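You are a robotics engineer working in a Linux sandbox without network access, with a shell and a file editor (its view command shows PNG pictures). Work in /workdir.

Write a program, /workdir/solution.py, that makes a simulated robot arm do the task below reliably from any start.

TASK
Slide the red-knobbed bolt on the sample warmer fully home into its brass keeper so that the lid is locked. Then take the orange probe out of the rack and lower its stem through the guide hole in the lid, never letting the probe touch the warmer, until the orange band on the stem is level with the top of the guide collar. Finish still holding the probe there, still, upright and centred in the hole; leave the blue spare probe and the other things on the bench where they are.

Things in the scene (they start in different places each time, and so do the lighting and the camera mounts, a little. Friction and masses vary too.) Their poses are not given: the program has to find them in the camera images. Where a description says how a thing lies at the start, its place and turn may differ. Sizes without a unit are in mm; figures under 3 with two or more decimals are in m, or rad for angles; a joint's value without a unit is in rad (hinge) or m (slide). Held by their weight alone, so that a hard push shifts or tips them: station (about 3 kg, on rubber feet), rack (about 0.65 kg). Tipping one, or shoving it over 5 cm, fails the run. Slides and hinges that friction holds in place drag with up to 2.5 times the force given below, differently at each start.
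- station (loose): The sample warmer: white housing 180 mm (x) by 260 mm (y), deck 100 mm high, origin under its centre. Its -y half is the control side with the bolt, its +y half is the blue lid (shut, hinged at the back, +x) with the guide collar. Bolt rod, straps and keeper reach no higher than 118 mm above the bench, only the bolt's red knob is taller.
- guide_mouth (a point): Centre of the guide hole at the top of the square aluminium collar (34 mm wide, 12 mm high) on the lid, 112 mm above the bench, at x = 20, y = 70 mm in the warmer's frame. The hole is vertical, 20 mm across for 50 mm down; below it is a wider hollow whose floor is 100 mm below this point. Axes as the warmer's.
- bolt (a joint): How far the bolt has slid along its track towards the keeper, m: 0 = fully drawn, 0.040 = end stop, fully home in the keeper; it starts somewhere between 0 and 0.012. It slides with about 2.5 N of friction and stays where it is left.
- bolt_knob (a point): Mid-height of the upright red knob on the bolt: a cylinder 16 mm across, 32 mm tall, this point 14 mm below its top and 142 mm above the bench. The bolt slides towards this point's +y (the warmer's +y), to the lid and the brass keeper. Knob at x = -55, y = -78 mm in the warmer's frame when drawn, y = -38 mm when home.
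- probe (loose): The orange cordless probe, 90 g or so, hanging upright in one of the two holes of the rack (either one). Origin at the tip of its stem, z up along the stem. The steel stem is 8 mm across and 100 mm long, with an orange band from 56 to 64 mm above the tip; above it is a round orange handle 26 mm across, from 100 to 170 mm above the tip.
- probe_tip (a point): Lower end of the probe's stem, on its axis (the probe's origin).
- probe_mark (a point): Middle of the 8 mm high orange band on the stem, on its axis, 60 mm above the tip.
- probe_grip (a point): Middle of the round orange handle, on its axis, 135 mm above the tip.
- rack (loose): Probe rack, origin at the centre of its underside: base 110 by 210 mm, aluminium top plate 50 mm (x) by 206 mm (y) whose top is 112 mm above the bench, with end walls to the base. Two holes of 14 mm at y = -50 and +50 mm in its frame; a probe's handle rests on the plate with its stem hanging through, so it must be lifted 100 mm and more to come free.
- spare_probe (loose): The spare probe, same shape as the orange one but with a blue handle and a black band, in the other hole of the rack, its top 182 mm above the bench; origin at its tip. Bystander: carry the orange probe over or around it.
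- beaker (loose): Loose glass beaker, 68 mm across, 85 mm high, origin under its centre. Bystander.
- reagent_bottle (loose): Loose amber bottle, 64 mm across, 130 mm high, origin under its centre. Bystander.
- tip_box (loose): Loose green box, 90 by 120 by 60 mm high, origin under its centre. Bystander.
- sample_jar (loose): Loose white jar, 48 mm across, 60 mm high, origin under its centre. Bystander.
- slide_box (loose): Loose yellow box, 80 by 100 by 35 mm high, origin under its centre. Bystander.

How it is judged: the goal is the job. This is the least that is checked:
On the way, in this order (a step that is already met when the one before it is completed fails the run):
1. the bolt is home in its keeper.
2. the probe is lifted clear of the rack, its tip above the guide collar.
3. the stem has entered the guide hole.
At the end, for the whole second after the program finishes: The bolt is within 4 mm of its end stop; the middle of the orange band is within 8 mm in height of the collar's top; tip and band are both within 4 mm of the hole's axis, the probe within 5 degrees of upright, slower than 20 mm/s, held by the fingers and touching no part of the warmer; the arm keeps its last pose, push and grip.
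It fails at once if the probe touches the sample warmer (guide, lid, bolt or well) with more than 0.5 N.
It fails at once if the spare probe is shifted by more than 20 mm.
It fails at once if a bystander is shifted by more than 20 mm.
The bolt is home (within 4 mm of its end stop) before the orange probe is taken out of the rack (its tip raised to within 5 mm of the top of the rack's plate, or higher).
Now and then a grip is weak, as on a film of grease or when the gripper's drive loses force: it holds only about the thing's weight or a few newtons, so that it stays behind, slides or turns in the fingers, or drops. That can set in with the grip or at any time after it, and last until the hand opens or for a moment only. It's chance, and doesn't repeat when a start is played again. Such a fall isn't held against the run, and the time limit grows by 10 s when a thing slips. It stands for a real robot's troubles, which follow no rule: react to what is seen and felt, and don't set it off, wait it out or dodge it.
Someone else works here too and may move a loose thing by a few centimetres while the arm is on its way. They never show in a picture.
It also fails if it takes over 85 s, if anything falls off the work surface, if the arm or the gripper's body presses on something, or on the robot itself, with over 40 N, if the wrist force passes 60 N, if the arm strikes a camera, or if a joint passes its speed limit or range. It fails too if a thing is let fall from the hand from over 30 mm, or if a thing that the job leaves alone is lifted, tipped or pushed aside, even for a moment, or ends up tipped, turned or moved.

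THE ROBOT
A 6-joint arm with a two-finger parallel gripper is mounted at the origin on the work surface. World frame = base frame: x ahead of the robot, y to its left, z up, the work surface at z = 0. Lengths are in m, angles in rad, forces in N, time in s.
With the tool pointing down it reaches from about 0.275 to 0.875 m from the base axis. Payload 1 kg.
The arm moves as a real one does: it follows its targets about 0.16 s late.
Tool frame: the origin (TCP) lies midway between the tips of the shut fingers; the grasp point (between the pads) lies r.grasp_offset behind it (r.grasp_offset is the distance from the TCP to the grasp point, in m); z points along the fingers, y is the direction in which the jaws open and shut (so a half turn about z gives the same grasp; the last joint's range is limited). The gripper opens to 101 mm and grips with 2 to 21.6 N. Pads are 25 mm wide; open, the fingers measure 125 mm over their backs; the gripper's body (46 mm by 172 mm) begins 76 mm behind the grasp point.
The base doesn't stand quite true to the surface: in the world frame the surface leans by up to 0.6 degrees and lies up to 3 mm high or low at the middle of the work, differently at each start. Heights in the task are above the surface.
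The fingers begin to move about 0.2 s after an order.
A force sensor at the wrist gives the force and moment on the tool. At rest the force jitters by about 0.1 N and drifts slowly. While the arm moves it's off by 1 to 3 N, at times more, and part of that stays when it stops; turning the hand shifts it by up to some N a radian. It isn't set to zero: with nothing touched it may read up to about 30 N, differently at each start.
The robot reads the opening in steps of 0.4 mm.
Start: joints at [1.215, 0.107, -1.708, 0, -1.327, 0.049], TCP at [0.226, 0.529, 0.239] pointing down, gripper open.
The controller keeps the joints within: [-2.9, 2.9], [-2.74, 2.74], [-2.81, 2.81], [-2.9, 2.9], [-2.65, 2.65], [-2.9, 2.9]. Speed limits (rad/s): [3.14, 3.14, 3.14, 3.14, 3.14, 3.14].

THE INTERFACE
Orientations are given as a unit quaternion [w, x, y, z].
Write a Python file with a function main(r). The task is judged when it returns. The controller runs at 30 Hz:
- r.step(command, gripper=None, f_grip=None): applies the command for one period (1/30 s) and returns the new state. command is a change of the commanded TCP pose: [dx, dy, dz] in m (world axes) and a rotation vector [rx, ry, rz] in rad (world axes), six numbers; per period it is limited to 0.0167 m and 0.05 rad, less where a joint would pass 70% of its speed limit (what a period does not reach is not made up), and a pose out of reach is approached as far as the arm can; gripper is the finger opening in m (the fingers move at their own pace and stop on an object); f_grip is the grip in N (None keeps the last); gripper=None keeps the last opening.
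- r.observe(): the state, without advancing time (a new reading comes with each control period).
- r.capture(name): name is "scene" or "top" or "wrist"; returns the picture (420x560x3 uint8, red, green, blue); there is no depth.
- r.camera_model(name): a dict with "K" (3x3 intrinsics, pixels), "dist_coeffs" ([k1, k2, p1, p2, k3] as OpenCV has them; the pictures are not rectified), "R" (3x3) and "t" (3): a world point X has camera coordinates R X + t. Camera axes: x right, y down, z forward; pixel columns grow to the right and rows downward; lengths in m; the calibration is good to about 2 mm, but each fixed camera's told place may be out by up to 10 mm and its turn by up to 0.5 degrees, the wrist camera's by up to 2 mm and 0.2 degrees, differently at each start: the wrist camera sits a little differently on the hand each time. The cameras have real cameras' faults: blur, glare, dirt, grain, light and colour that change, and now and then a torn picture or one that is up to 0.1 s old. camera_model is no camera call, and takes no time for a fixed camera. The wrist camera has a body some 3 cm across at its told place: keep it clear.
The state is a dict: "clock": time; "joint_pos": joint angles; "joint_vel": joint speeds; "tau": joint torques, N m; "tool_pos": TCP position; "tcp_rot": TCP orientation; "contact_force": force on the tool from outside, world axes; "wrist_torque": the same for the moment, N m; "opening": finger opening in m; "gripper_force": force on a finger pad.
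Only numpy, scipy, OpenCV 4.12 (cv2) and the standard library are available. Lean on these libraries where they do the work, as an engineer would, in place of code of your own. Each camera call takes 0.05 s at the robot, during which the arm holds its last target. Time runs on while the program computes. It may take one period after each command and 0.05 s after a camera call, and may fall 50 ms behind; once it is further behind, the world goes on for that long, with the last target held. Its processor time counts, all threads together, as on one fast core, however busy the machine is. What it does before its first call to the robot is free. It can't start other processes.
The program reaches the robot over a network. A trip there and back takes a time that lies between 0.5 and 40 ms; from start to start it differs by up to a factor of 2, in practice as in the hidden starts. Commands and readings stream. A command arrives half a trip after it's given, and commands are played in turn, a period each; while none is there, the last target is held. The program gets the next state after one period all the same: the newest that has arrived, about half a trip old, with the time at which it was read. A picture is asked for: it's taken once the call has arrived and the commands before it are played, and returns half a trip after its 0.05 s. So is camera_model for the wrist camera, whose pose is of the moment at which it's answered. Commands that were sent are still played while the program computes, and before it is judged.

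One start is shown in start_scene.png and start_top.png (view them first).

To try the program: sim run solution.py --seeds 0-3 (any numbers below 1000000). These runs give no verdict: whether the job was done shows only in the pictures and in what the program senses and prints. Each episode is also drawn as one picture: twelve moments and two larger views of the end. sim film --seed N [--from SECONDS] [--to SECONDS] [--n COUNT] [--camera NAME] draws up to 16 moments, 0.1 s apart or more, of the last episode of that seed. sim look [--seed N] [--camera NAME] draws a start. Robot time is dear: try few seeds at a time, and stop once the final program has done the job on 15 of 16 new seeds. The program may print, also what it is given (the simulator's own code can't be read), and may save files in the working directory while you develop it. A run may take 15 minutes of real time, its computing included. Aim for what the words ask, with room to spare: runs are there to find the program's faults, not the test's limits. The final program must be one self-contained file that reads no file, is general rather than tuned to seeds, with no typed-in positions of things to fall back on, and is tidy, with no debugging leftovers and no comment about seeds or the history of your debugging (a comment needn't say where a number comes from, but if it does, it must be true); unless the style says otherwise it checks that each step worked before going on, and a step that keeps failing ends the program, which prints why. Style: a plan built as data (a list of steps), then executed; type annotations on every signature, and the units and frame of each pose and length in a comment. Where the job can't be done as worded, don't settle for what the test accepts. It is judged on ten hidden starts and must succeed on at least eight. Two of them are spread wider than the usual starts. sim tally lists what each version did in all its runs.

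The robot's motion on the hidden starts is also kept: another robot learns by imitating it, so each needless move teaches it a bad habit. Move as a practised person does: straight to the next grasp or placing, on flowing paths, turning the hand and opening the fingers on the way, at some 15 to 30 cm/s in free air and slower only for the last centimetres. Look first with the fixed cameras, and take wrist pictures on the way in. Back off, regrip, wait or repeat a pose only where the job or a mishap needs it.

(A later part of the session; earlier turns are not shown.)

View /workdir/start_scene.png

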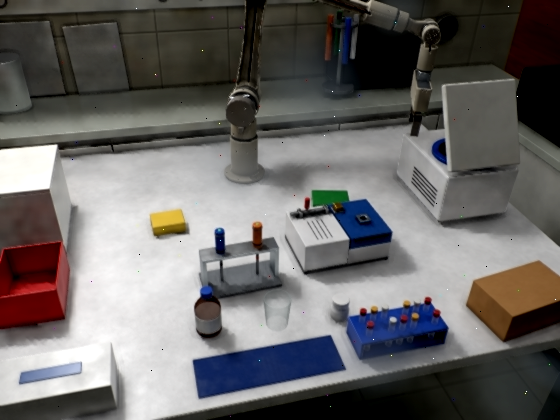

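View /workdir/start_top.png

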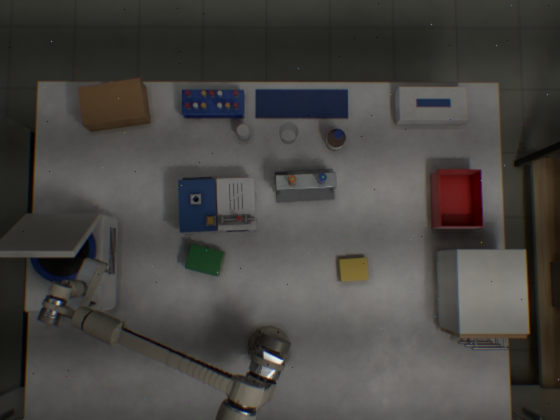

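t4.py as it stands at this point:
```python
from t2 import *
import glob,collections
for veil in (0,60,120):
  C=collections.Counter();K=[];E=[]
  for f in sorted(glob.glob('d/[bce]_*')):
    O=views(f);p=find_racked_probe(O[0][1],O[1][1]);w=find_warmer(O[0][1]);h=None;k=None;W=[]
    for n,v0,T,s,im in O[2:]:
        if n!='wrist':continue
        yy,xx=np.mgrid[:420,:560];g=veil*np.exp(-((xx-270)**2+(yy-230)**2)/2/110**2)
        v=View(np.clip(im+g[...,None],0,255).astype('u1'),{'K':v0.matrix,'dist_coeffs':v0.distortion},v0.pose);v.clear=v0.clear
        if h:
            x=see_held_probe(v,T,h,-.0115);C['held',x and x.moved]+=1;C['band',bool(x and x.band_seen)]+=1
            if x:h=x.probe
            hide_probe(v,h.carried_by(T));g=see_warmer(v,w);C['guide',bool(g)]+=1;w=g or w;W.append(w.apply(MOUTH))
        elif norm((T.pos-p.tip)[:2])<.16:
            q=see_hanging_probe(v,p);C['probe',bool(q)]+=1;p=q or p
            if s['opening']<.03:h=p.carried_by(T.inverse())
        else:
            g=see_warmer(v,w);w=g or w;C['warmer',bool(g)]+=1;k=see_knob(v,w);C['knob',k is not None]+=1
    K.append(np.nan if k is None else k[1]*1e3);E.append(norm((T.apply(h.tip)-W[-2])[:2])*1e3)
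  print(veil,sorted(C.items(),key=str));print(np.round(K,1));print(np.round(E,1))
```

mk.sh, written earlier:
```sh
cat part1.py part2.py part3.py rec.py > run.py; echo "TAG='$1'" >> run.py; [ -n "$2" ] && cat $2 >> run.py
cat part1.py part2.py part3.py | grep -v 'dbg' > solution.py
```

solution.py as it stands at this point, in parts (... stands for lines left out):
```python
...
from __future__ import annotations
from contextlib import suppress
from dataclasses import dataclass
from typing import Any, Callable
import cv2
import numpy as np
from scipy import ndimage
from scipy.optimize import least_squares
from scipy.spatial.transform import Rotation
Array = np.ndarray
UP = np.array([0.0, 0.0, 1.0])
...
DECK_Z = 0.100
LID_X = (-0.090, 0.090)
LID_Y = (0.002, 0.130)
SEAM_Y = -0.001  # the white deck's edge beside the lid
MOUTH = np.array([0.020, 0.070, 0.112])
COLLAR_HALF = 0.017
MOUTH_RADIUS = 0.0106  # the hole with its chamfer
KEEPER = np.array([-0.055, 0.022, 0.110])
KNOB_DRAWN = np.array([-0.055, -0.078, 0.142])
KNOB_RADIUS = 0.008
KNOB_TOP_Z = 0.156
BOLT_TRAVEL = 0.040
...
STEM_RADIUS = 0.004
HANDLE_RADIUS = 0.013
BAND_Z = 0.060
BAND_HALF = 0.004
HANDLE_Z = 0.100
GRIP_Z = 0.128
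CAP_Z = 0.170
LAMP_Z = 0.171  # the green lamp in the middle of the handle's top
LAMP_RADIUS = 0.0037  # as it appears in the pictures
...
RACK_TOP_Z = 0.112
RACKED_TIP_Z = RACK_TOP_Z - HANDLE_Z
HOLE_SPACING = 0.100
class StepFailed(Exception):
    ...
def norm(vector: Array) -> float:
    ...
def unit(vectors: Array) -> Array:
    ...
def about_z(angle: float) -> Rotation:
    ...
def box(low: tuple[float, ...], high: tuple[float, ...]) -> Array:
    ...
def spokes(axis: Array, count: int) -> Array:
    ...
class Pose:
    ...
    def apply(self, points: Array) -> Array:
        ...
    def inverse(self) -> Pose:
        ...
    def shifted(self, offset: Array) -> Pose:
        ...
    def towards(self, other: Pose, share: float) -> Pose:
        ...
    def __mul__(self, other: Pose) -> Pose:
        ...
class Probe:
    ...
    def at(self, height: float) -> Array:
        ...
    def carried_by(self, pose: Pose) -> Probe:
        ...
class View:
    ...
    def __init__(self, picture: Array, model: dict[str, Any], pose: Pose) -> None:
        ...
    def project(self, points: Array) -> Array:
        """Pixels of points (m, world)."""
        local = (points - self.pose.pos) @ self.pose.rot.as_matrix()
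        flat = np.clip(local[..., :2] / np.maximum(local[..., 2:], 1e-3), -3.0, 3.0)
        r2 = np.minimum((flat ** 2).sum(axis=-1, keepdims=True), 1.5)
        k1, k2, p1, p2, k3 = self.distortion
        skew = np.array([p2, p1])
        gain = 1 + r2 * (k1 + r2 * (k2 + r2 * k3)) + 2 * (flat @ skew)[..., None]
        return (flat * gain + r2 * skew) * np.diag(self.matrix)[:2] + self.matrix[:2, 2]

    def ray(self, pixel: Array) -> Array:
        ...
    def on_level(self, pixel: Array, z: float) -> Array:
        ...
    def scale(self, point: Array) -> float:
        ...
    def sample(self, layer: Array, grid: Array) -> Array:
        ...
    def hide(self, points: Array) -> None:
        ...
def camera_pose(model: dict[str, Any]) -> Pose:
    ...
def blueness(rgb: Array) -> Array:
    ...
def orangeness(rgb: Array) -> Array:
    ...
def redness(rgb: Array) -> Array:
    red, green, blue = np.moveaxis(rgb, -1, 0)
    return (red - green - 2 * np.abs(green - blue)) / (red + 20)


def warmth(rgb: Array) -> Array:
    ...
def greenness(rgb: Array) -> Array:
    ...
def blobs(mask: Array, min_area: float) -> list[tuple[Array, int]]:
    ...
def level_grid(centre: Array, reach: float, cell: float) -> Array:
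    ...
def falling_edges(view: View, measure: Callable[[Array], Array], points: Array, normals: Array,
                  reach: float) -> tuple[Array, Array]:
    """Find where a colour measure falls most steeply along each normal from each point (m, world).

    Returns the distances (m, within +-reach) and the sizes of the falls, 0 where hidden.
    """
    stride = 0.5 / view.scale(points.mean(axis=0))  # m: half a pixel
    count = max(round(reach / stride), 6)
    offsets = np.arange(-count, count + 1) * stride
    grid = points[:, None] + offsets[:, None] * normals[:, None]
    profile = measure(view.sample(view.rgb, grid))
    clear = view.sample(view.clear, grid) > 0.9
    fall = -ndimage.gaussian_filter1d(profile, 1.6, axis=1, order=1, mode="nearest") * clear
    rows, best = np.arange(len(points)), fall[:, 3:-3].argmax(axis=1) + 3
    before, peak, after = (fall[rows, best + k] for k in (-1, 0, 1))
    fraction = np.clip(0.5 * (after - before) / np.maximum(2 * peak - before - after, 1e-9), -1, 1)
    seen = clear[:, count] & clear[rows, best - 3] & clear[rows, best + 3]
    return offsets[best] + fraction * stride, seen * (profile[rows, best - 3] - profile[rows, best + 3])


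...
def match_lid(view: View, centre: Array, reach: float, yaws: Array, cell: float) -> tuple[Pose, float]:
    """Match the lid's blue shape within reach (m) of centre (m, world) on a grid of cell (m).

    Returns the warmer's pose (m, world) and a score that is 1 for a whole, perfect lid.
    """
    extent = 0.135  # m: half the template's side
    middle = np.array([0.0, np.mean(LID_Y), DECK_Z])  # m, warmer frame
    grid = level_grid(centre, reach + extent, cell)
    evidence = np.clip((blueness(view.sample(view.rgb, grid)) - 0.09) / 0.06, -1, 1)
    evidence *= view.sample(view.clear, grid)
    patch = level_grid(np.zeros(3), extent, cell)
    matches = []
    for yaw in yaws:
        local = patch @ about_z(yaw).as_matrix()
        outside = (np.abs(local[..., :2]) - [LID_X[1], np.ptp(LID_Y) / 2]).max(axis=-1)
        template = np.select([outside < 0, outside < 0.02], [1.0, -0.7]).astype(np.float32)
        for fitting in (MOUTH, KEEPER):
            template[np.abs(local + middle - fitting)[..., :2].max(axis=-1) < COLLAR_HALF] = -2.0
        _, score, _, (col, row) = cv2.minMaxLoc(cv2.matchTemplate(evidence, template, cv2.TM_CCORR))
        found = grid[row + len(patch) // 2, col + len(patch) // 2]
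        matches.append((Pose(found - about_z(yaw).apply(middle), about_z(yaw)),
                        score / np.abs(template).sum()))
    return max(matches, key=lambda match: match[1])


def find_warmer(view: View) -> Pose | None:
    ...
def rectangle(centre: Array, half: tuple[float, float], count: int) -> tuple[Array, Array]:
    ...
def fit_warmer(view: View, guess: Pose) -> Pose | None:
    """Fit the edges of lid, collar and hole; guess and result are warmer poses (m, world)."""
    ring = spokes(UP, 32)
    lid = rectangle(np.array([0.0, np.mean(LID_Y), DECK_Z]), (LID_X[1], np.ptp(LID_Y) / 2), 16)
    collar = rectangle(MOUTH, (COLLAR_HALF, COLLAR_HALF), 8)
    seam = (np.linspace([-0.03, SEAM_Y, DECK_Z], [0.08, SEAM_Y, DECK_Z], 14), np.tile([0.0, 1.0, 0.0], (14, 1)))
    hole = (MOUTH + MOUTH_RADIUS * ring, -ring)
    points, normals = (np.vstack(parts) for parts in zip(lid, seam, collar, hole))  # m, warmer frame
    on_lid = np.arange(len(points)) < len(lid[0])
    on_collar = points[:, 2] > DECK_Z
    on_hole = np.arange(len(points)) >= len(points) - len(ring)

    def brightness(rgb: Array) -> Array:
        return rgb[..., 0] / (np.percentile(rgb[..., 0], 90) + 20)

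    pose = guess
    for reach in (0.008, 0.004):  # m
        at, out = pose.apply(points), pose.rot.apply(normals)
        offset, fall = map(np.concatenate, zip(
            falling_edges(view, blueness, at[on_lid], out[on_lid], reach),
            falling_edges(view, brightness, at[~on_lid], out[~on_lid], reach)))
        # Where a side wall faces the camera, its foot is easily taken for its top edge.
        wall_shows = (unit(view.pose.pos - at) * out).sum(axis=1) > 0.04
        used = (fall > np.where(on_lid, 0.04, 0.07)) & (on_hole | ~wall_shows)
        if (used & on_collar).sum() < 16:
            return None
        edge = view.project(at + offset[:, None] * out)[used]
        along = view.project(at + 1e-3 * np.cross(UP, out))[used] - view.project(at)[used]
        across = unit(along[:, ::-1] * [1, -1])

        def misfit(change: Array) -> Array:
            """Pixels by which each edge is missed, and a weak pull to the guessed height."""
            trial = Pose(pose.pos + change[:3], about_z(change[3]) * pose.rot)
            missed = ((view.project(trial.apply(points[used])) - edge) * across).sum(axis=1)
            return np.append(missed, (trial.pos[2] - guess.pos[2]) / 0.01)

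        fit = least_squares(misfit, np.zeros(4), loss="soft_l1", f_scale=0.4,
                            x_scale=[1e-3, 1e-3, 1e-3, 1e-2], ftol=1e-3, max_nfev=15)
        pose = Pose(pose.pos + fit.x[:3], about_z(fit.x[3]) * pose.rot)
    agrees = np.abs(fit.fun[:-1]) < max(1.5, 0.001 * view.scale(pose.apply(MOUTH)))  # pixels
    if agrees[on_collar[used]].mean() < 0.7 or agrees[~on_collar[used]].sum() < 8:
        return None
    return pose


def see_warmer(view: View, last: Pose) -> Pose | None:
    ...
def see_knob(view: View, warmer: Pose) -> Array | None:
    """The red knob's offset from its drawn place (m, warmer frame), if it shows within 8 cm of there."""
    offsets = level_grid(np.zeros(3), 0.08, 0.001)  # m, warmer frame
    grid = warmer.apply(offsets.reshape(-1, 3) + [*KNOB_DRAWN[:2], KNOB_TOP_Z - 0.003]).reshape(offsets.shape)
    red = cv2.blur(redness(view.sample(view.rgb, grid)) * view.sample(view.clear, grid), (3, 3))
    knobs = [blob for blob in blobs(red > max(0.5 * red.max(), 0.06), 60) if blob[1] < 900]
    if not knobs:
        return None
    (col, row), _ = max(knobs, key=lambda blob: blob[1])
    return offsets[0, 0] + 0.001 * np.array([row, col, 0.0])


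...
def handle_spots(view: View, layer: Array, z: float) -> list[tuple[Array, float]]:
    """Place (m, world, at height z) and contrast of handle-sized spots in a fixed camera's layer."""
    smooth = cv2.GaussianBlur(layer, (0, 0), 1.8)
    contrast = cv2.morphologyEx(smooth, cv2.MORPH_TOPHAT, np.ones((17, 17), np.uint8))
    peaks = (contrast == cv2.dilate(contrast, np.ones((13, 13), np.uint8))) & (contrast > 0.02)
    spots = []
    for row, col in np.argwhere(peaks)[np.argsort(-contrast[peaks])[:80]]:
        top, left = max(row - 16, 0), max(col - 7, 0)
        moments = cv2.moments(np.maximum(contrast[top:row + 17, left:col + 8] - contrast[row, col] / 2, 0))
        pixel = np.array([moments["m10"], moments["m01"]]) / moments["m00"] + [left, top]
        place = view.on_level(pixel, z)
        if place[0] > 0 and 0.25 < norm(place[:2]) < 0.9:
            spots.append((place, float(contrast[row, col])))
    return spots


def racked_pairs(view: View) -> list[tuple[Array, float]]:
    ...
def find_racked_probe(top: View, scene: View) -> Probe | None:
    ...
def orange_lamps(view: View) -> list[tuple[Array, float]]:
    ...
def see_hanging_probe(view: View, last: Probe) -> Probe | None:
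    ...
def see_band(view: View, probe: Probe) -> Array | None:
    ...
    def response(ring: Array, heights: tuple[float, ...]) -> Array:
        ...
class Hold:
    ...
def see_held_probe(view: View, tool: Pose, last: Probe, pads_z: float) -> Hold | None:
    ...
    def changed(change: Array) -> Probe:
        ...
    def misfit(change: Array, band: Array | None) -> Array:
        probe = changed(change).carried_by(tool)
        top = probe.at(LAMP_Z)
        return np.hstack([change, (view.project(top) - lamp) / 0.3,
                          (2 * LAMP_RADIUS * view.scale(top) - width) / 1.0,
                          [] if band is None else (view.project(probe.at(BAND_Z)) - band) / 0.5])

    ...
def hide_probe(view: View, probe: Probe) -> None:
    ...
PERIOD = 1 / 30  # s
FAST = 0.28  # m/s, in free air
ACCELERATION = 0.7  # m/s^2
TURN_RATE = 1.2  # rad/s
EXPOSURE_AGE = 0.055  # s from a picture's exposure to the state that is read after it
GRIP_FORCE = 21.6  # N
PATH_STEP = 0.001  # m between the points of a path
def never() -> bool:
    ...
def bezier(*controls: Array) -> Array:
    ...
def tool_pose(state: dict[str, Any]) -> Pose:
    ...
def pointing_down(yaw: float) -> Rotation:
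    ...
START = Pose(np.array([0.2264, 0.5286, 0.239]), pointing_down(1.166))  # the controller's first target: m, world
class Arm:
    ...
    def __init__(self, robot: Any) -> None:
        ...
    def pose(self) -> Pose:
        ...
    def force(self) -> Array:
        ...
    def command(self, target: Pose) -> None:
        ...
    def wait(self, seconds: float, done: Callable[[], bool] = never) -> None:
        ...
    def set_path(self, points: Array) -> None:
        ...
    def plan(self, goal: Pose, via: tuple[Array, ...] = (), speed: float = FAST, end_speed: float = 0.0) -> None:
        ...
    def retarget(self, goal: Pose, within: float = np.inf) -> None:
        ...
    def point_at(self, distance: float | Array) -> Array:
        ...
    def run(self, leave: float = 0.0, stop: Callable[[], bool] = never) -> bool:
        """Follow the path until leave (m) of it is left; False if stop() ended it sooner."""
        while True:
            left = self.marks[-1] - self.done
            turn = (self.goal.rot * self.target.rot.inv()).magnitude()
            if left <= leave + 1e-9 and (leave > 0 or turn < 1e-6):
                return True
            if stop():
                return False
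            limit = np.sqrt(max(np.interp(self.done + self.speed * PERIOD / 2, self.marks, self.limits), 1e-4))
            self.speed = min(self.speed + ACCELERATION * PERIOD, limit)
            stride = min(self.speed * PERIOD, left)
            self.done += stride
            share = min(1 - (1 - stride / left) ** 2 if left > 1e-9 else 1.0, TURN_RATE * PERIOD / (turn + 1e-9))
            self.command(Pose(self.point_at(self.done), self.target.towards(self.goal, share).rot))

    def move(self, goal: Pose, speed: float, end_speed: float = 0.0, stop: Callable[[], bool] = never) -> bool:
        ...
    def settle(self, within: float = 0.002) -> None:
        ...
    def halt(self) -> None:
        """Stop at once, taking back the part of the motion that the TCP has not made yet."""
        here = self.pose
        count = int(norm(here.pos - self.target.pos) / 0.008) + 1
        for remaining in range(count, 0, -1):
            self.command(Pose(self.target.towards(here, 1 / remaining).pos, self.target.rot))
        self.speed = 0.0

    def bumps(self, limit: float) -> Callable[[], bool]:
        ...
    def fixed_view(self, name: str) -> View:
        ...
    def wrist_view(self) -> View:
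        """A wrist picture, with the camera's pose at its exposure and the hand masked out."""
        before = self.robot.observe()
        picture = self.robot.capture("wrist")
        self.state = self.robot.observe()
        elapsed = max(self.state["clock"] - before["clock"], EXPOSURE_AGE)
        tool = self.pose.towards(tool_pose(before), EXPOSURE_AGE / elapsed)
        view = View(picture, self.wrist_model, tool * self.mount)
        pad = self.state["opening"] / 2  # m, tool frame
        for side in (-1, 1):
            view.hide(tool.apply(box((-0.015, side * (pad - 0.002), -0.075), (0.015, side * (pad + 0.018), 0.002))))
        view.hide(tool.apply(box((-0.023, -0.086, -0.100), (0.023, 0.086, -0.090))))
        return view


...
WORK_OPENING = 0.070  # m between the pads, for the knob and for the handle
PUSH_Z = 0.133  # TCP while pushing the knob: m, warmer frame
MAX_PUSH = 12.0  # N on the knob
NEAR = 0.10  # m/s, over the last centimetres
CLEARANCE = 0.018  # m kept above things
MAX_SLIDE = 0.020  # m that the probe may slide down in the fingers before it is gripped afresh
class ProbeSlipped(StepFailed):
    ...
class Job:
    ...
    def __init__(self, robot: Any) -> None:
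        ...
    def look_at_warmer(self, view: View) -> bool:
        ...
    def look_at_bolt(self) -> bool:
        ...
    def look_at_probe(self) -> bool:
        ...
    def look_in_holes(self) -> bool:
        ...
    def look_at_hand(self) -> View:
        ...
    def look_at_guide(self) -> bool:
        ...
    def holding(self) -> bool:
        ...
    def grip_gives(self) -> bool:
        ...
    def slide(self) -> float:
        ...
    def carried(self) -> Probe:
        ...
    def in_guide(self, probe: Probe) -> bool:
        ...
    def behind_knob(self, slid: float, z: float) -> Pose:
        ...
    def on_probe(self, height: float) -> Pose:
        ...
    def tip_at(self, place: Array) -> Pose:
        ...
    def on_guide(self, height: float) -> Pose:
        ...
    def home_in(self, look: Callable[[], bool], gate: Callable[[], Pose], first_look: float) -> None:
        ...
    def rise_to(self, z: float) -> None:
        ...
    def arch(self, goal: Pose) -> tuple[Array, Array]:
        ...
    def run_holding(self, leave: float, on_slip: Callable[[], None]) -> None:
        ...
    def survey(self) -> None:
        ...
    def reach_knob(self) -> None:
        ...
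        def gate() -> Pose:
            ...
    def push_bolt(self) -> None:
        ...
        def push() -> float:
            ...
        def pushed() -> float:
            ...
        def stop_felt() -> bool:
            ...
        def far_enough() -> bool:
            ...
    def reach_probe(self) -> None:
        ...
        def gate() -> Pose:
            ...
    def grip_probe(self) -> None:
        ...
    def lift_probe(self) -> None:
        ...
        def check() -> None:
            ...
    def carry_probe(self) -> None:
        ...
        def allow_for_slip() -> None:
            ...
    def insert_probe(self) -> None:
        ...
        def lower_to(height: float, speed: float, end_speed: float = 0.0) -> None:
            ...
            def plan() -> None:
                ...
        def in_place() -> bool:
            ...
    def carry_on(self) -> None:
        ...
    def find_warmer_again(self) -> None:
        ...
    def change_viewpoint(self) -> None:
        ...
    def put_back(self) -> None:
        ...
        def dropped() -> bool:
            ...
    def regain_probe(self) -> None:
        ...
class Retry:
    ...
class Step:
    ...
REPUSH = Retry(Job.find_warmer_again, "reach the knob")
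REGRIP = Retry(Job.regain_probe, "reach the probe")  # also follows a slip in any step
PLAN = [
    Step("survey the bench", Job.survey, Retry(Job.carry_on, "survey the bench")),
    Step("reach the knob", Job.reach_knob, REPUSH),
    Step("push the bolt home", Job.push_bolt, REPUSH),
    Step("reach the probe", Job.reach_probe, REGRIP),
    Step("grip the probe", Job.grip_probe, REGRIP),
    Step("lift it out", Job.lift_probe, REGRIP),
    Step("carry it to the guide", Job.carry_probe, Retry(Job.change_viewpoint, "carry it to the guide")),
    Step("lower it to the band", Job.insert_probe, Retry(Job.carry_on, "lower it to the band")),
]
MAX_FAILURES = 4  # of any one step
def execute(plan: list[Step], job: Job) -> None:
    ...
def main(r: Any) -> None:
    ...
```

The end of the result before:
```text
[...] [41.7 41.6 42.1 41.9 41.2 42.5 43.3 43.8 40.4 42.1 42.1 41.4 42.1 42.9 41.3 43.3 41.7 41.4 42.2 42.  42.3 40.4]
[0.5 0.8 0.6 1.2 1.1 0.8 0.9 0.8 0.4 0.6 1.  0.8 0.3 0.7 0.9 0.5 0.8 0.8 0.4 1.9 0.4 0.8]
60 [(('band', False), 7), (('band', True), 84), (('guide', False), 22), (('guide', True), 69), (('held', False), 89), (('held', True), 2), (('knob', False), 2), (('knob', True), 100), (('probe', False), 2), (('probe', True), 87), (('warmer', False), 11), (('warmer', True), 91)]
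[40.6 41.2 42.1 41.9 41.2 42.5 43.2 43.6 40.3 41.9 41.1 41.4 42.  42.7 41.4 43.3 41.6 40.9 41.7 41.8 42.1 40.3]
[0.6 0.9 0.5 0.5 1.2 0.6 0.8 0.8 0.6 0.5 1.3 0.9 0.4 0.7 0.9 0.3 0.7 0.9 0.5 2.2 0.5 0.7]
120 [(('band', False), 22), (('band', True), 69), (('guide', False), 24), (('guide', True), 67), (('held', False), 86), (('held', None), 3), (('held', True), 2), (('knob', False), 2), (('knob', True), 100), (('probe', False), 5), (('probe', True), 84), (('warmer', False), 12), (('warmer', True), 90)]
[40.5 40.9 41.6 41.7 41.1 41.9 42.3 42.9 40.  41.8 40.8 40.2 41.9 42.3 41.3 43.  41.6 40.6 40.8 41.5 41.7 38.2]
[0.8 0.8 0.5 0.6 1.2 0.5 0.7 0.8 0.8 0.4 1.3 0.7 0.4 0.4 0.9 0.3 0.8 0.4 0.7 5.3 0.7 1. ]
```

```bash
cd /workdir; sed -i 's|return (red - green - 2 \* np.abs(green - blue)) / (red + 20)|return (red - green - 2 * np.abs(green - blue)) / 255|; s|redness(view.sample(view.rgb, grid)) \* view.sample(view.clear, grid)|redness(view.sample(view.rgb, grid))|; s|max(0.5 \* red.max(), 0.06)|max(0.45 * red.max(), 0.04)|' part1.py; sh mk.sh f; python3 t4.py | cut -c1-330; sed -n '/^# -* the job/,$p' solution.py; awk 'length>120' solution.py; wc -l solution.py
```

```text
0 [(('band', False), 6), (('band', True), 85), (('guide', False), 22), (('guide', True), 69), (('held', False), 89), (('held', True), 2), (('knob', True), 102), (('probe', False), 2), (('probe', True), 87), (('warmer', False), 10), (('warmer', True), 92)]
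[38.4 40.9 40.3 40.7 40.2 40.8 42.5 41.8 38.8 41.1 39.6 40.9 40.8 41.5 40.1 42.4 40.2 39.5 41.5 40.2 41.4 40. ]
[0.5 0.8 0.6 1.2 1.1 0.8 0.9 0.8 0.4 0.6 1.  0.8 0.3 0.7 0.9 0.5 0.8 0.8 0.4 1.9 0.4 0.8]
60 [(('band', False), 7), (('band', True), 84), (('guide', False), 22), (('guide', True), 69), (('held', False), 89), (('held', True), 2), (('knob', False), 2), (('knob', True), 100), (('probe', False), 2), (('probe', True), 87), (('warmer', False), 11), (('warmer', True), 91)]
[38.5 40.8 40.3 40.7 40.2 40.8 42.5 41.6 38.7 41.3 39.4 40.7 40.7 41.4 40.1 42.2 40.2 39.5 41.3 40.2 41.4 39.8]
[0.6 0.9 0.5 0.5 1.2 0.6 0.8 0.8 0.6 0.5 1.3 0.9 0.4 0.7 0.9 0.3 0.7 0.9 0.5 2.2 0.5 0.7]
120 [(('band', False), 22), (('band', True), 69), (('guide', False), 24), (('guide', True), 67), (('held', False), 86), (('held', None), 3), (('held', True), 2), (('knob', False), 2), (('knob', True), 100), (('probe', False), 5), (('probe', True), 84), (('warmer', False), 12), (('warmer', True), 90)]
[38.4 40.5 39.8 40.5 40.  40.2 41.8 41.1 38.2 40.9 39.3 39.4 40.5 41.1 40.1 42.1 40.2 39.4 40.4 39.1 40.6 37.3]
[0.8 0.8 0.5 0.6 1.2 0.5 0.7 0.8 0.8 0.4 1.3 0.7 0.4 0.4 0.9 0.3 0.8 0.4 0.7 5.3 0.7 1. ]
# ---------------------------------------------------------------- the job

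WORK_OPENING = 0.070  # m between the pads, for the knob and for the handle
PUSH_Z = 0.133  # TCP while pushing the knob: m, warmer frame
MAX_PUSH = 12.0  # N on the knob
NEAR = 0.10  # m/s, over the last centimetres
CLEARANCE = 0.018  # m kept above things
MAX_SLIDE = 0.020  # m that the probe may slide down in the fingers before it is gripped afresh


class ProbeSlipped(StepFailed):
    """The probe is no longer firmly in the fingers."""


class Job:
    """What is known of the bench, and the actions that the plan's steps call."""

    warmer: Pose  # m, world
    probe: Probe  # while it is not held: m, world
    held: Probe  # while it is held: m, tool frame

    def __init__(self, robot: Any) -> None:
        self.arm = Arm(robot)
        self.pads_z = -float(robot.grasp_offset)  # the grasp point: m, tool frame
        self.bolt = 0.0  # m slid; taken as drawn until it is seen
        self.held_moved = False  # the probe was last seen or felt moving in the fingers
        self.held_known = True  # its pose has been measured in full since it last moved

    # Looking

    def look_at_warmer(self, view: View) -> bool:
        seen = see_warmer(view, self.warmer)
        self.warmer = seen or self.warmer
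        return seen is not None

    def look_at_bolt(self) -> bool:
        """Measure warmer and bolt; where only the knob shows, follow that and return False."""
        view = self.arm.wrist_view()
        fitted = self.look_at_warmer(view)
        knob = see_knob(view, self.warmer)  # m, warmer frame
        if knob is not None and not fitted:
            self.warmer = self.warmer.shifted(self.warmer.rot.apply(knob - [0.0, self.bolt, 0.0]))
        elif knob is not None and abs(knob[0]) < 0.015:
            self.bolt = float(knob[1])
        return fitted

    def look_at_probe(self) -> bool:
        seen = see_hanging_probe(self.arm.wrist_view(), self.probe)
        self.probe = seen or self.probe
        return seen is not None

    def look_in_holes(self) -> bool:
        """Look for the probe hanging where it was gripped or, having slipped into it, in the guide."""
        holes = (self.probe, Probe(self.warmer.apply(MOUTH) - HANDLE_Z * UP, UP))  # m, world
        for _ in range(2):
            view = self.arm.wrist_view()
            for hole in holes:
                seen = see_hanging_probe(view, hole)
                if seen and norm(seen.tip - hole.tip) < 0.04:
                    self.probe = seen
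                    return True
        return False

    def look_at_hand(self) -> View:
        """Measure the probe in the fingers, if it shows; returns the picture with the probe masked out."""
        view = self.arm.wrist_view()
        if not self.holding():
            raise ProbeSlipped("the probe has left the fingers")
        tool = view.pose * self.arm.mount.inverse()  # m, world
        hold = see_held_probe(view, tool, self.held, self.pads_z)
        if hold:
            self.held, self.held_moved = hold.probe, hold.moved
            self.held_known = hold.band_seen or (self.held_known and not hold.moved)
        hide_probe(view, self.held.carried_by(tool))
        return view

    def look_at_guide(self) -> bool:
        return self.look_at_warmer(self.look_at_hand())

    # Feeling and reckoning

    def holding(self) -> bool:
        return abs(self.arm.state["opening"] - 2 * HANDLE_RADIUS) < 0.004

    def grip_gives(self) -> bool:
        """The pad force sags while the handle slides, and the fingers shut once it is gone."""
        return self.arm.state["gripper_force"] < 0.75 * GRIP_FORCE or not self.holding()

    def slide(self) -> float:
        """How far (m) the probe has slid down in the fingers."""
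        return self.held.at(GRIP_Z)[2] - self.pads_z

    def carried(self) -> Probe:
        """The held probe (m, world)."""
        return self.held.carried_by(self.arm.pose)

    def in_guide(self, probe: Probe) -> bool:
        """Whether the stem of probe (m, world) is in the guide hole."""
        offset = probe.tip - self.warmer.apply(MOUTH)  # m, world
        return norm(offset[:2]) < 0.015 and offset[2] < 0

    # Goals for the TCP (m, world)

    def behind_knob(self, slid: float, z: float) -> Pose:
        """One pad touches the knob of a bolt that has slid so far (m); z in m, warmer frame."""
        y = KNOB_DRAWN[1] + slid - KNOB_RADIUS + WORK_OPENING / 2  # m, warmer frame
        yaw = (self.warmer.rot.as_rotvec()[2] + np.pi / 2) % np.pi - np.pi / 2
        return Pose(self.warmer.apply(np.array([KNOB_DRAWN[0], y, z])), pointing_down(yaw))

    def on_probe(self, height: float) -> Pose:
        """On the hanging probe's axis at height (m, probe frame), turned as for the knob."""
        return Pose(self.probe.at(height), self.behind_knob(0.0, PUSH_Z).rot)

    def tip_at(self, place: Array) -> Pose:
        """The held probe is upright with its tip at place (m, world)."""
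        rot = self.arm.goal.rot
        rot = Rotation.align_vectors(UP, rot.apply(self.held.axis))[0] * rot
        return Pose(place - rot.apply(self.held.tip), rot)

    def on_guide(self, height: float) -> Pose:
        """The held probe is on the guide's axis with its tip height (m) above the collar."""
        return self.tip_at(self.warmer.apply(MOUTH) + height * UP)

    # Shared motions

    def home_in(self, look: Callable[[], bool], gate: Callable[[], Pose], first_look: float) -> None:
        """Run the planned path, bending it to gate() (m, world) until a picture confirms that.

        The first picture is taken when first_look (m) of the path is left.
        """
        arm = self.arm
        if arm.marks[-1] > first_look + 0.02:
            arm.run(leave=first_look)
            look()
            arm.retarget(gate())
        arm.run(leave=0.015)
        for _ in range(4):
            confirmed = look() and norm(gate().pos - arm.goal.pos) < 0.014
            if confirmed:
                arm.retarget(gate())
                arm.run()
                return
            arm.move(gate(), NEAR)
            arm.settle(0.004)
        raise StepFailed("the wrist camera gives no steady sight of the goal")

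    def rise_to(self, z: float) -> None:
        """Bring the TCP straight up to height z (m, world) if it is lower."""
        climb = z - self.arm.target.pos[2]  # m
        if climb > 0.002:
            self.arm.move(self.arm.target.shifted(climb * UP), 0.15, NEAR)

    def arch(self, goal: Pose) -> tuple[Array, Array]:
        """Control points (m, world) of the lowest arch to goal that takes the tip over spare probe and knob."""
        knob = self.warmer.apply(KNOB_DRAWN + [0.0, BOLT_TRAVEL, 0.0])  # m, world
        for rise in np.arange(0.0, 0.2, 0.01):  # m
            via = (self.arm.target.pos + rise * UP, goal.pos + 0.8 * rise * UP)
            tips = bezier(self.arm.target.pos, *via, goal.pos) + goal.rot.apply(self.held.tip)  # m, world
            from_slot, from_knob = (np.linalg.norm((tips - place)[:, :2], axis=1) for place in (self.probe.tip, knob))
            tops = np.select([np.abs(from_slot - HOLE_SPACING) < 0.025, from_knob < 0.04],
                             [RACKED_TIP_Z + CAP_Z, KNOB_TOP_Z])
            if (tips[:, 2] > tops + CLEARANCE).all():
                break
        return via

    def run_holding(self, leave: float, on_slip: Callable[[], None]) -> None:
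        """Run the path until leave (m) is left; when the grip gives, measure the probe and call on_slip."""
        arm = self.arm
        for _ in range(3):
            if arm.run(leave, self.grip_gives):
                return
            self.held_moved = True
            self.look_at_hand()
            self.look_at_hand()  # the second picture shows whether it is still sliding
            arm.speed = min(arm.speed, NEAR)
            on_slip()
            if self.grip_gives() and not self.held_moved:  # weak, but it holds
                break
        if not arm.run(leave, lambda: not self.holding()):
            raise ProbeSlipped("the probe has left the fingers")

    # Steps

    def survey(self) -> None:
        top, scene = self.arm.fixed_view("top"), self.arm.fixed_view("scene")
        warmer, probe = find_warmer(top) or find_warmer(scene), find_racked_probe(top, scene)
        if warmer is None or probe is None:
            raise StepFailed(f"the fixed cameras do not show the {'orange probe' if warmer else 'warmer'}")
        self.warmer, self.probe = warmer, probe

    def reach_knob(self) -> None:
        arm = self.arm
        arm.opening = WORK_OPENING

        def gate() -> Pose:
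            return self.behind_knob(self.bolt - 0.018, KNOB_TOP_Z + 0.014)

        self.rise_to(gate().pos[2])
        way = gate().pos - arm.target.pos  # m, world
        # Setting off sideways keeps the hand away from the tall equipment at the bench's end.
        via = (arm.target.pos + [0.0, 0.4 * way[1], 0.02], gate().pos + min(0.3 * norm(way), 0.11) * UP)
        arm.plan(gate(), via, end_speed=NEAR)
        self.home_in(self.look_at_bolt, gate, 0.07)
        arm.plan(self.behind_knob(self.bolt - 0.005, PUSH_Z), (self.behind_knob(self.bolt - 0.018, PUSH_Z).pos,),
                 NEAR, 0.05)
        if not arm.run(stop=arm.bumps(6.0)):
            arm.halt()
            raise StepFailed("a finger landed on something")
        self.look_at_bolt()
        touch = self.behind_knob(self.bolt, PUSH_Z)  # m, world
        aside, ahead, _ = self.warmer.rot.inv().apply(touch.pos - arm.target.pos)  # m, warmer axes
        if abs(aside) > 0.007 or ahead < -0.006:
            raise StepFailed("the knob is not in front of the pad")

    def push_bolt(self) -> None:
        arm = self.arm

        def push() -> float:
            """N on the knob: the reading is the mean over both pads, and only one touches."""
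            return 2 * arm.state["gripper_force"]

        def pushed() -> float:
            """How far (m) along the bolt's track the pad has come."""
            return self.warmer.rot.inv().apply(arm.pose.pos - self.behind_knob(0.0, PUSH_Z).pos)[1]

        def stop_felt() -> bool:
            return pushed() > BOLT_TRAVEL - 0.005 and push() > friction + 1.0

        def far_enough() -> bool:
            return stop_felt() or pushed() > BOLT_TRAVEL + 0.002 or push() > MAX_PUSH

        arm.move(self.behind_knob(BOLT_TRAVEL, PUSH_Z), 0.06, 0.015, lambda: push() > MAX_PUSH)
        friction = max(push(), 2.5)  # N
        arm.move(self.behind_knob(BOLT_TRAVEL + 0.014, PUSH_Z), 0.015, stop=far_enough)
        felt, reached = stop_felt(), pushed()  # reached: m along the track
        if push() > 0.5:
            self.bolt = BOLT_TRAVEL if felt else reached
        arm.speed = 0.0
        unloaded = self.behind_knob(reached - 0.010, PUSH_Z).pos  # m, world
        arm.plan(self.behind_knob(reached - 0.012, KNOB_TOP_Z + 0.008), (unloaded, unloaded), 0.15, 0.15)
        arm.run(leave=arm.marks[-1] - 0.012)
        if not self.look_at_bolt():
            self.look_at_bolt()
        arm.run()
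        if self.bolt < BOLT_TRAVEL - (0.003 if felt else 0.001):
            raise StepFailed("the bolt did not reach its end stop")

    def reach_probe(self) -> None:
        arm = self.arm
        arm.opening = WORK_OPENING

        def gate() -> Pose:
            return self.on_probe(CAP_Z + CLEARANCE)

        distance = norm((gate().pos - arm.target.pos)[:2])  # m
        if distance > 0.012:
            if distance < 0.2:  # beside the rack, the fingers must first clear both handles
                self.rise_to(gate().pos[2])
            rise = min(0.5 * distance, 0.1)  # m
            arm.plan(gate(), (arm.target.pos + rise * UP, gate().pos + 0.8 * rise * UP), end_speed=NEAR)
            self.home_in(self.look_at_probe, gate, 0.11)
        if not arm.move(self.on_probe(GRIP_Z + self.pads_z), 0.12, stop=arm.bumps(6.0)):
            arm.halt()
            raise StepFailed("a finger landed on something")

    def grip_probe(self) -> None:
        arm = self.arm
        if not (self.look_at_probe() or self.look_at_probe()):
            raise StepFailed("the probe is not between the fingers")
        grasp = self.on_probe(GRIP_Z + self.pads_z)  # m, world
        along, across, _ = np.abs(arm.target.inverse().apply(grasp.pos))  # m, tool frame
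        if across > 0.02 or along > 0.04:
            raise StepFailed("the probe is not between the fingers")
        arm.plan(grasp, (), NEAR)
        arm.run(leave=0.004)
        arm.opening = 0.0
        arm.run()
        arm.wait(1.2, self.holding)
        arm.wait(0.1)
        self.look_at_probe()
        self.held = self.probe.carried_by(arm.pose.inverse())
        self.held_moved, self.held_known = False, True
        if not self.holding():
            raise StepFailed("the fingers did not close on the handle")

    def lift_probe(self) -> None:
        arm = self.arm
        if self.in_guide(self.probe):
            return

        def check() -> None:
            if self.slide() > 0.01:
                raise ProbeSlipped("the probe lags behind the fingers")
            if self.grip_gives():
                raise ProbeSlipped("the grip is weak")

        clear = arm.target.shifted((HANDLE_Z + CLEARANCE) * UP)  # m, world
        arm.move(arm.target.shifted(0.006 * UP), 0.03, 0.03)
        arm.plan(clear, (), 0.16, 0.16)
        self.run_holding(0.025, check)
        self.look_at_hand()
        check()
        self.run_holding(0.0, check)

    def carry_probe(self) -> None:
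        arm = self.arm
        if self.in_guide(self.carried()):
            return

        def allow_for_slip() -> None:
            if self.slide() > MAX_SLIDE:
                raise ProbeSlipped("the probe is sliding out of the fingers")
            arm.retarget(self.on_guide(CLEARANCE), within=0.04)

        arm.plan(self.on_guide(CLEARANCE), self.arch(self.on_guide(CLEARANCE)))
        self.run_holding(0.08, allow_for_slip)
        self.look_at_guide()
        for _ in range(4):
            arm.retarget(self.on_guide(CLEARANCE))
            self.run_holding(0.0, allow_for_slip)
            arm.settle()
            steady = self.look_at_guide() and self.held_known and not self.held_moved
            if steady and norm((self.on_guide(CLEARANCE).pos - arm.target.pos)[:2]) < 0.004:
                return
        if self.held_moved or not self.held_known:
            raise ProbeSlipped("the probe does not sit true in the fingers")
        raise StepFailed("the wrist camera gives no steady sight of the guide")

    def insert_probe(self) -> None:
        arm = self.arm

        def lower_to(height: float, speed: float, end_speed: float = 0.0) -> None:
            """Bring the tip to height (m) above the collar, centring it first; speeds in m/s."""
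            def plan() -> None:
                goal = self.on_guide(height)  # m, world
                drop = arm.target.pos[2] - goal.pos[2]  # m
                # The arm sways when it turns from sinking to rising, unless it does so slowly.
                arm.plan(goal, (goal.pos + 0.7 * drop * UP,), speed if drop > 0.003 else 0.015, end_speed)

            plan()
            self.run_holding(0.0, plan)

        def in_place() -> bool:
            self.look_at_guide()
            probe = self.carried().carried_by(self.warmer.inverse())  # m, warmer frame
            aside = max(norm((point - MOUTH)[:2]) for point in (probe.tip, probe.at(BAND_Z)))  # m
            return not self.held_moved and aside < 0.0022 and abs(probe.at(BAND_Z)[2] - MOUTH[2]) < 0.0035

        if not self.in_guide(self.carried()):
            lower_to(0.004, 0.04, 0.04)
        for _ in range(3):
            lower_to(-BAND_Z, 0.06)
            arm.settle(0.0015)
            if in_place():
                return
            arm.wait(0.3)  # a second picture tells a real offset or creep from a faulty picture
            if in_place():
                return
        raise StepFailed("the band does not settle at the collar")

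    # Recoveries

    def carry_on(self) -> None:
        """Nothing needs undoing before the next try."""

    def find_warmer_again(self) -> None:
        """If the knob does not show from here, look from higher up, then with the scene camera."""
        if see_knob(self.arm.wrist_view(), self.warmer) is not None:
            return
        self.rise_to(KNOB_TOP_Z + 0.1)
        self.arm.settle()
        if not self.look_at_bolt():
            self.warmer = find_warmer(self.arm.fixed_view("scene")) or self.warmer

    def change_viewpoint(self) -> None:
        """Swing the wrist camera around the held probe, out of any glare."""
        here = self.arm.target
        self.arm.move(Pose(here.pos + 0.04 * UP, about_z(0.4) * here.rot), NEAR)

    def put_back(self) -> None:
        """Hang the held probe in its hole in the rack again."""
        arm, slot = self.arm, self.probe.tip  # slot: m, world

        def dropped() -> bool:
            return not self.holding()

        if self.in_guide(self.probe):
            raise StepFailed("the probe keeps slipping in the guide")
        if self.in_guide(self.carried()):
            arm.move(self.on_guide(CLEARANCE), 0.025, stop=dropped)
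        above = self.tip_at(slot + (HANDLE_Z + CLEARANCE) * UP)  # m, world
        if norm((self.carried().tip - slot)[:2]) > 0.006 and self.carried().tip[2] > RACK_TOP_Z:
            arm.plan(above, self.arch(above))
            arm.run(stop=dropped)
            arm.settle()
        for miss in (0.0, 0.005, -0.005):  # m along the pads, where the tip is least well known
            offset = above.rot.apply([miss, 0.0, 0.0])  # m, world
            if miss:
                arm.move(above.shifted(offset), NEAR)
            bumps = arm.bumps(4.0)
            if arm.move(self.tip_at(slot + offset), 0.07, stop=lambda: bumps() or dropped()):
                arm.settle()
                return
            arm.halt()
            if dropped() or self.carried().tip[2] < slot[2] + 0.025:
                return
        raise StepFailed("the probe does not go back into the rack")

    def regain_probe(self) -> None:
        """Get the probe hanging in a hole and out of the fingers, and find it again."""
        arm = self.arm
        was_gripped = arm.opening == 0.0
        arm.settle(0.005)
        if self.holding():
            with suppress(ProbeSlipped):
                self.look_at_hand()
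        if self.holding():
            self.put_back()
        arm.opening = WORK_OPENING
        arm.wait(1.2, lambda: arm.state["opening"] > 0.05)
        if self.look_in_holes() if was_gripped else self.look_at_probe():
            return
        overlook = self.on_probe(CAP_Z + 0.1)  # m, world
        self.rise_to(overlook.pos[2])
        arm.move(overlook, FAST)
        arm.settle()
        if was_gripped and not self.look_in_holes():
            raise StepFailed("the probe has fallen and hangs in neither the rack nor the guide")
        if not was_gripped and not self.look_at_probe():
            self.probe = find_racked_probe(arm.fixed_view("top"), arm.fixed_view("scene")) or self.probe


# ---------------------------------------------------------------- the plan

@dataclass(frozen=True)
class Retry:
    """After a failure: run recover, then resume the plan at the step of this name."""
    recover: Callable[[Job], None]
    resume_at: str


@dataclass(frozen=True)
class Step:
    """An action that checks its own result and raises StepFailed if that is wrong."""
    name: str
    action: Callable[[Job], None]
    on_failure: Retry


REPUSH = Retry(Job.find_warmer_again, "reach the knob")
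REGRIP = Retry(Job.regain_probe, "reach the probe")  # also follows a slip in any step
PLAN = [
    Step("survey the bench", Job.survey, Retry(Job.carry_on, "survey the bench")),
    Step("reach the knob", Job.reach_knob, REPUSH),
    Step("push the bolt home", Job.push_bolt, REPUSH),
    Step("reach the probe", Job.reach_probe, REGRIP),
    Step("grip the probe", Job.grip_probe, REGRIP),
    Step("lift it out", Job.lift_probe, REGRIP),
    Step("carry it to the guide", Job.carry_probe, Retry(Job.change_viewpoint, "carry it to the guide")),
    Step("lower it to the band", Job.insert_probe, Retry(Job.carry_on, "lower it to the band")),
]
MAX_FAILURES = 4  # of any one step


def execute(plan: list[Step], job: Job) -> None:
    names = [step.name for step in plan]
    failures = dict.fromkeys(names, 0)
    index = 0
    while index < len(plan):
        step = plan[index]
        try:
            step.action(job)
            index += 1
        except StepFailed as failure:
            failures[step.name] += 1
            if failures[step.name] == MAX_FAILURES:
                raise StepFailed(f"'{step.name}' keeps failing: {failure}") from failure
            print(f"'{step.name}' failed: {failure}")
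            retry = REGRIP if isinstance(failure, ProbeSlipped) else step.on_failure
            retry.recover(job)
            index = names.index(retry.resume_at)


def main(r: Any) -> None:
    cv2.setNumThreads(1)
    try:
        execute(PLAN, Job(r))
        print("Done: the bolt is home and the probe is held in the guide.")
    except StepFailed as failure:
        print(f"Stopped: {failure}")
1137 solution.py
```

```bash
cd /workdir; python3 - <<'E'
def rep(s,a,b):
    assert a in s,a
    return s.replace(a,b)
def cut(s,a,b,new):
    i=s.index(a);j=s.index(b,i);return s[:i]+new+s[j:]
def note(s,L):
    for a,b in L:s=rep(s,a+"\n",a+"  # "+b+"\n")
    return s
s=open('part3.py').read()
s=rep(s,"MAX_PUSH = ","RUN_UP = 0.018  # m between pad and knob, along the bolt's track, while the fingers come down\nMAX_PUSH = ")
s=cut(s,"        arm.plan(self.behind_knob(self.bolt - 0.005","        if not arm.run(stop=arm.bumps",'''        corner = self.behind_knob(self.bolt - RUN_UP, PUSH_Z).pos  # m, world
        arm.plan(self.behind_knob(self.bolt - 0.005, PUSH_Z), (corner,), NEAR, 0.05)
''').replace("self.bolt - 0.018","self.bolt - RUN_UP")
s=cut(s,"        def stop_felt","        arm.move(self.behind_knob(BOLT_TRAVEL + 0.014",'''        arm.move(self.behind_knob(BOLT_TRAVEL, PUSH_Z), 0.06, 0.015, lambda: push() > MAX_PUSH)
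        friction = max(push(), 2.5)  # N; the lagging arm is still sliding the bolt

        def stop_felt() -> bool:
            return pushed() > BOLT_TRAVEL - 0.005 and push() > friction + 1.0

        def far_enough() -> bool:
            return stop_felt() or pushed() > BOLT_TRAVEL + 0.002 or push() > MAX_PUSH

''')
s=cut(s,"            probe = self.carried().carried_by","        if not self.in_guide(self.carried()):\n            lower",'''            aside, above = self.misplacement()  # m, warmer frame
            dbg(self, 'final', aside, above)
            return not self.held_moved and aside < 0.0022 and abs(above) < 0.0035

''')
s=rep(s,"    # Goals for the TCP",'''    def misplacement(self) -> tuple[float, float]:
        """How far (m) the held probe's tip or band is off the hole's axis, and its band above the collar."""
        probe = self.carried().carried_by(self.warmer.inverse())  # m, warmer frame
        aside = max(norm((point - MOUTH)[:2]) for point in (probe.tip, probe.at(BAND_Z)))
        return aside, probe.at(BAND_Z)[2] - MOUTH[2]

    # Goals for the TCP''')
s=s[:s.index("    try:\n        execute(PLAN")]+'''    job = Job(r)
    try:
        execute(PLAN, job)
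    except StepFailed as failure:
        print(f"Stopped: {failure}")
        return
    aside, above = job.misplacement()  # m, warmer frame
    print(f"Done: bolt at {1e3 * job.bolt:.1f} mm, stem {1e3 * aside:.1f} mm off the hole's axis, "
          f"band {1e3 * above:+.1f} mm from the collar's top.")
'''
s=note(s,[("arm.goal.pos) < 0.014","m"),("here = self.arm.target","m, world"),("% np.pi - np.pi / 2","rad, world")])
s=rep(s,"        if self.look_in_holes() if was_gripped else self.look_at_probe():\n","        look = self.look_in_holes if was_gripped else self.look_at_probe\n        if look():\n")
s=cut(s,"        if was_gripped and not self","# ---------------------------------------------------------------- the plan",'''        if look():
            return
        if was_gripped:
            raise StepFailed("the probe has fallen and hangs in neither the rack nor the guide")
        self.probe = find_racked_probe(arm.fixed_view("top"), arm.fixed_view("scene")) or self.probe


''')
for n,d in [("survey","Find warmer and probe roughly, with the fixed cameras."),("reach_knob","Bring the open fingers down around the knob, one pad just behind it."),("push_bolt","Push the knob with one pad until the end stop is felt, then lift off and check by sight."),("reach_probe","Bring the open fingers down around the orange handle."),("grip_probe","Centre on the handle, close on it and note how it sits in the fingers."),("lift_probe","Draw the stem straight up out of the rack, checking that the probe comes along."),("carry_probe","Carry the tip to just above the guide, until one picture shows probe and hole in line."),("insert_probe","Lower the stem until a picture shows it centred, with the band level with the collar.")]:
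    s=rep(s,f"    def {n}(self) -> None:\n",f'    def {n}(self) -> None:\n        """{d}"""\n')
open('part3.py','w').write(s)
s=open('part1.py').read()
s=note(s,[("@ self.pose.rot.as_matrix()","m, camera frame"),("grid = points[:, None] + offsets[:, None] * normals[:, None]","m, world"),("grid = level_grid(centre, reach + extent, cell)","m, world"),("local = patch @ about_z(yaw).as_matrix()","m from the lid's middle, warmer axes"),("col + len(patch) // 2]","m, world"),("pose.rot.apply(normals)","m, world"),("place = view.on_level(pixel, z)","m, world"),("norm(place[:2]) < 0.9:","within the arm's reach"),("top = probe.at(LAMP_Z)","m, world")])
open('part1.py','w').write(s)
s=open('part2.py').read()
s=note(s,[("here = self.pose","m, world"),("left = self.marks[-1] - self.done","m"),("stride = min(self.speed * PERIOD, left)","m"),("EXPOSURE_AGE / elapsed)","m, world")])
open('part2.py','w').write(s)
E
cat >> inj.py <<'E'
_lg=Job.look_at_guide
def lg(job):
    F['g']=F.get('g',0)+1
    return _lg(job) and not (MODE==1 and F['g']<=5)
Job.look_at_guide=lg
E
for m in 1 2; do sh mk.sh j$m inj.py; echo "MODE=$m" >> run.py; cp run.py inj$m.py; sim run inj$m.py --seeds $((26+m)) | sed 's/array//g;s/Hold(probe=Probe//' | grep -vE "warmer \(|printed|run$" | cut -c1-200; done; awk 'length>120' solution.py; grep -n "dbg\|seed" solution.py
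```

```text
seed 27: ran (20.95 s, 0.18 s of it while the program computed)
  peaks (forces smoothed over 0.04 s; joint_speed as a share of its limit): {'wrist_N': 9.57, 'joint_speed': 0.34}; upsets: ['station was moved 32 mm at 2.0 s']
    0.03 survey [0.6403 0.3139 0.112 ] [ 0.6408 -0.0803  0.012 ]
    2.23 warmer None
    2.23 bolt [-0.0429  0.0232  0.    ]
    2.69 bolt [0.0033 0.003  0.    ]
    3.38 bolt [0.0037 0.0032 0.    ]
    4.78 push 6.4371 7.6214 0.0398
    5.08 bolt [0.0039 0.0402 0.    ]
    6.67 probe [ 0.6281 -0.0715  0.012 ]
    7.16 probe [ 0.6281 -0.0703  0.012 ]
    8.12 probe [ 0.6273 -0.0716  0.012 ]
    8.88 probe [ 0.6274 -0.0719  0.012 ]
    'lift it out' failed: the probe has left the fingers
    11.61 probe [ 0.6273 -0.0719  0.012 ]
    12.37 probe [ 0.6274 -0.0722  0.012 ]
    13.32 held (tip=([ 0.0022, -0.0008,  0.1144]), axis=([-0.0058,  0.0066, -1.    ])), moved=False, band_seen=True)
    15.12 held (tip=([ 0.002 , -0.001 ,  0.1145]), axis=([-0.0051,  0.0076, -1.    ])), moved=False, band_seen=True)
    15.88 held (tip=([ 0.0025, -0.0008,  0.1139]), axis=([-0.0056,  0.0066, -1.    ])), moved=False, band_seen=True)
    16.07 held (tip=([ 0.0024, -0.0004,  0.1138]), axis=([-0.0046,  0.0045, -1.    ])), moved=False, band_seen=True)
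    16.37 held (tip=([ 0.0025, -0.001 ,  0.1138]), axis=([-0.0048,  0.0076, -1.    ])), moved=False, band_seen=True)
    16.50 held (tip=([ 0.0024, -0.0008,  0.1137]), axis=([-0.0039,  0.0066, -1.    ])), moved=False, band_seen=True)
    'carry it to the guide' failed: the wrist camera gives no steady sight of the guide
    17.16 held (tip=([ 0.0024, -0.0006,  0.1136]), axis=([-0.0038,  0.0055, -1.    ])), moved=False, band_seen=True)
    17.82 held (tip=([ 0.0024, -0.0006,  0.1136]), axis=([-0.0038,  0.0055, -1.    ])), moved=False, band_seen=True)
    19.55 held (tip=([ 0.0026, -0.0006,  0.1134]), axis=([-0.0045,  0.0055, -1.    ])), moved=False, band_seen=True)
    19.55 final 0.0005 -0.0001
    Done: bolt at 40.2 mm, stem 0.5 mm off the hole's axis, band -0.1 mm from the collar's top.
    /workdir/d/j1_5601.pkl
seed 27 drawn, picture: /workdir/pics/film_34_27.png
seed 28: ran (25.38 s, 0.17 s of it while the program computed)
  peaks (forces smoothed over 0.04 s; joint_speed as a share of its limit): {'wrist_N': 9.83, 'joint_speed': 0.27}
    0.03 survey [0.5683 0.2256 0.112 ] [ 0.444  -0.2924  0.012 ]
    2.19 warmer None
    2.19 bolt [ 0.0065 -0.0026  0.    ]
    2.55 bolt [-0.     0.006  0.   ]
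    3.25 bolt [0.0028 0.0064 0.    ]
    4.42 push 6.0926 7.4308 0.0378
    4.72 bolt [0.0046 0.0415 0.    ]
    6.61 probe [ 0.443  -0.2987  0.012 ]
    7.10 probe [ 0.4432 -0.2978  0.012 ]
    8.06 probe [ 0.4418 -0.299   0.012 ]
    8.82 probe [ 0.4429 -0.2972  0.012 ]
    12.96 held (tip=([-0.0002, -0.0021,  0.1424]), axis=([ 0.0045, -0.0001, -1.    ])), moved=True, band_seen=False)
    13.04 held (tip=([ 0.    , -0.0021,  0.1421]), axis=([ 0.0046, -0.0001, -1.    ])), moved=False, band_seen=False)
    'carry it to the guide' failed: the probe is sliding out of the fingers
    13.17 held (tip=([ 0.0002, -0.002 ,  0.1417]), axis=([ 0.0046, -0.0001, -1.    ])), moved=False, band_seen=False)
    17.59 probe [ 0.443  -0.2977  0.012 ]
    18.36 probe [ 0.4438 -0.2956  0.012 ]
    19.32 held (tip=([ 0.0027, -0.0021,  0.1133]), axis=([-0.0049,  0.0008, -1.    ])), moved=False, band_seen=True)
    21.54 held (tip=([ 0.0025, -0.0023,  0.1129]), axis=([-0.0026,  0.0027, -1.    ])), moved=False, band_seen=True)
    22.30 held (tip=([ 0.0025, -0.0026,  0.1125]), axis=([-0.001 ,  0.0047, -1.    ])), moved=False, band_seen=True)
    24.00 held (tip=([ 0.0028, -0.002 ,  0.1118]), axis=([ 0.0003,  0.0016, -1.    ])), moved=False, band_seen=True)
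    24.00 final 0.0012 0.0024
    Done: bolt at 41.5 mm, stem 1.2 mm off the hole's axis, band +2.4 mm from the collar's top.
    /workdir/d/j2_4113.pkl
seed 28 drawn, picture: /workdir/pics/film_35_28.png
```

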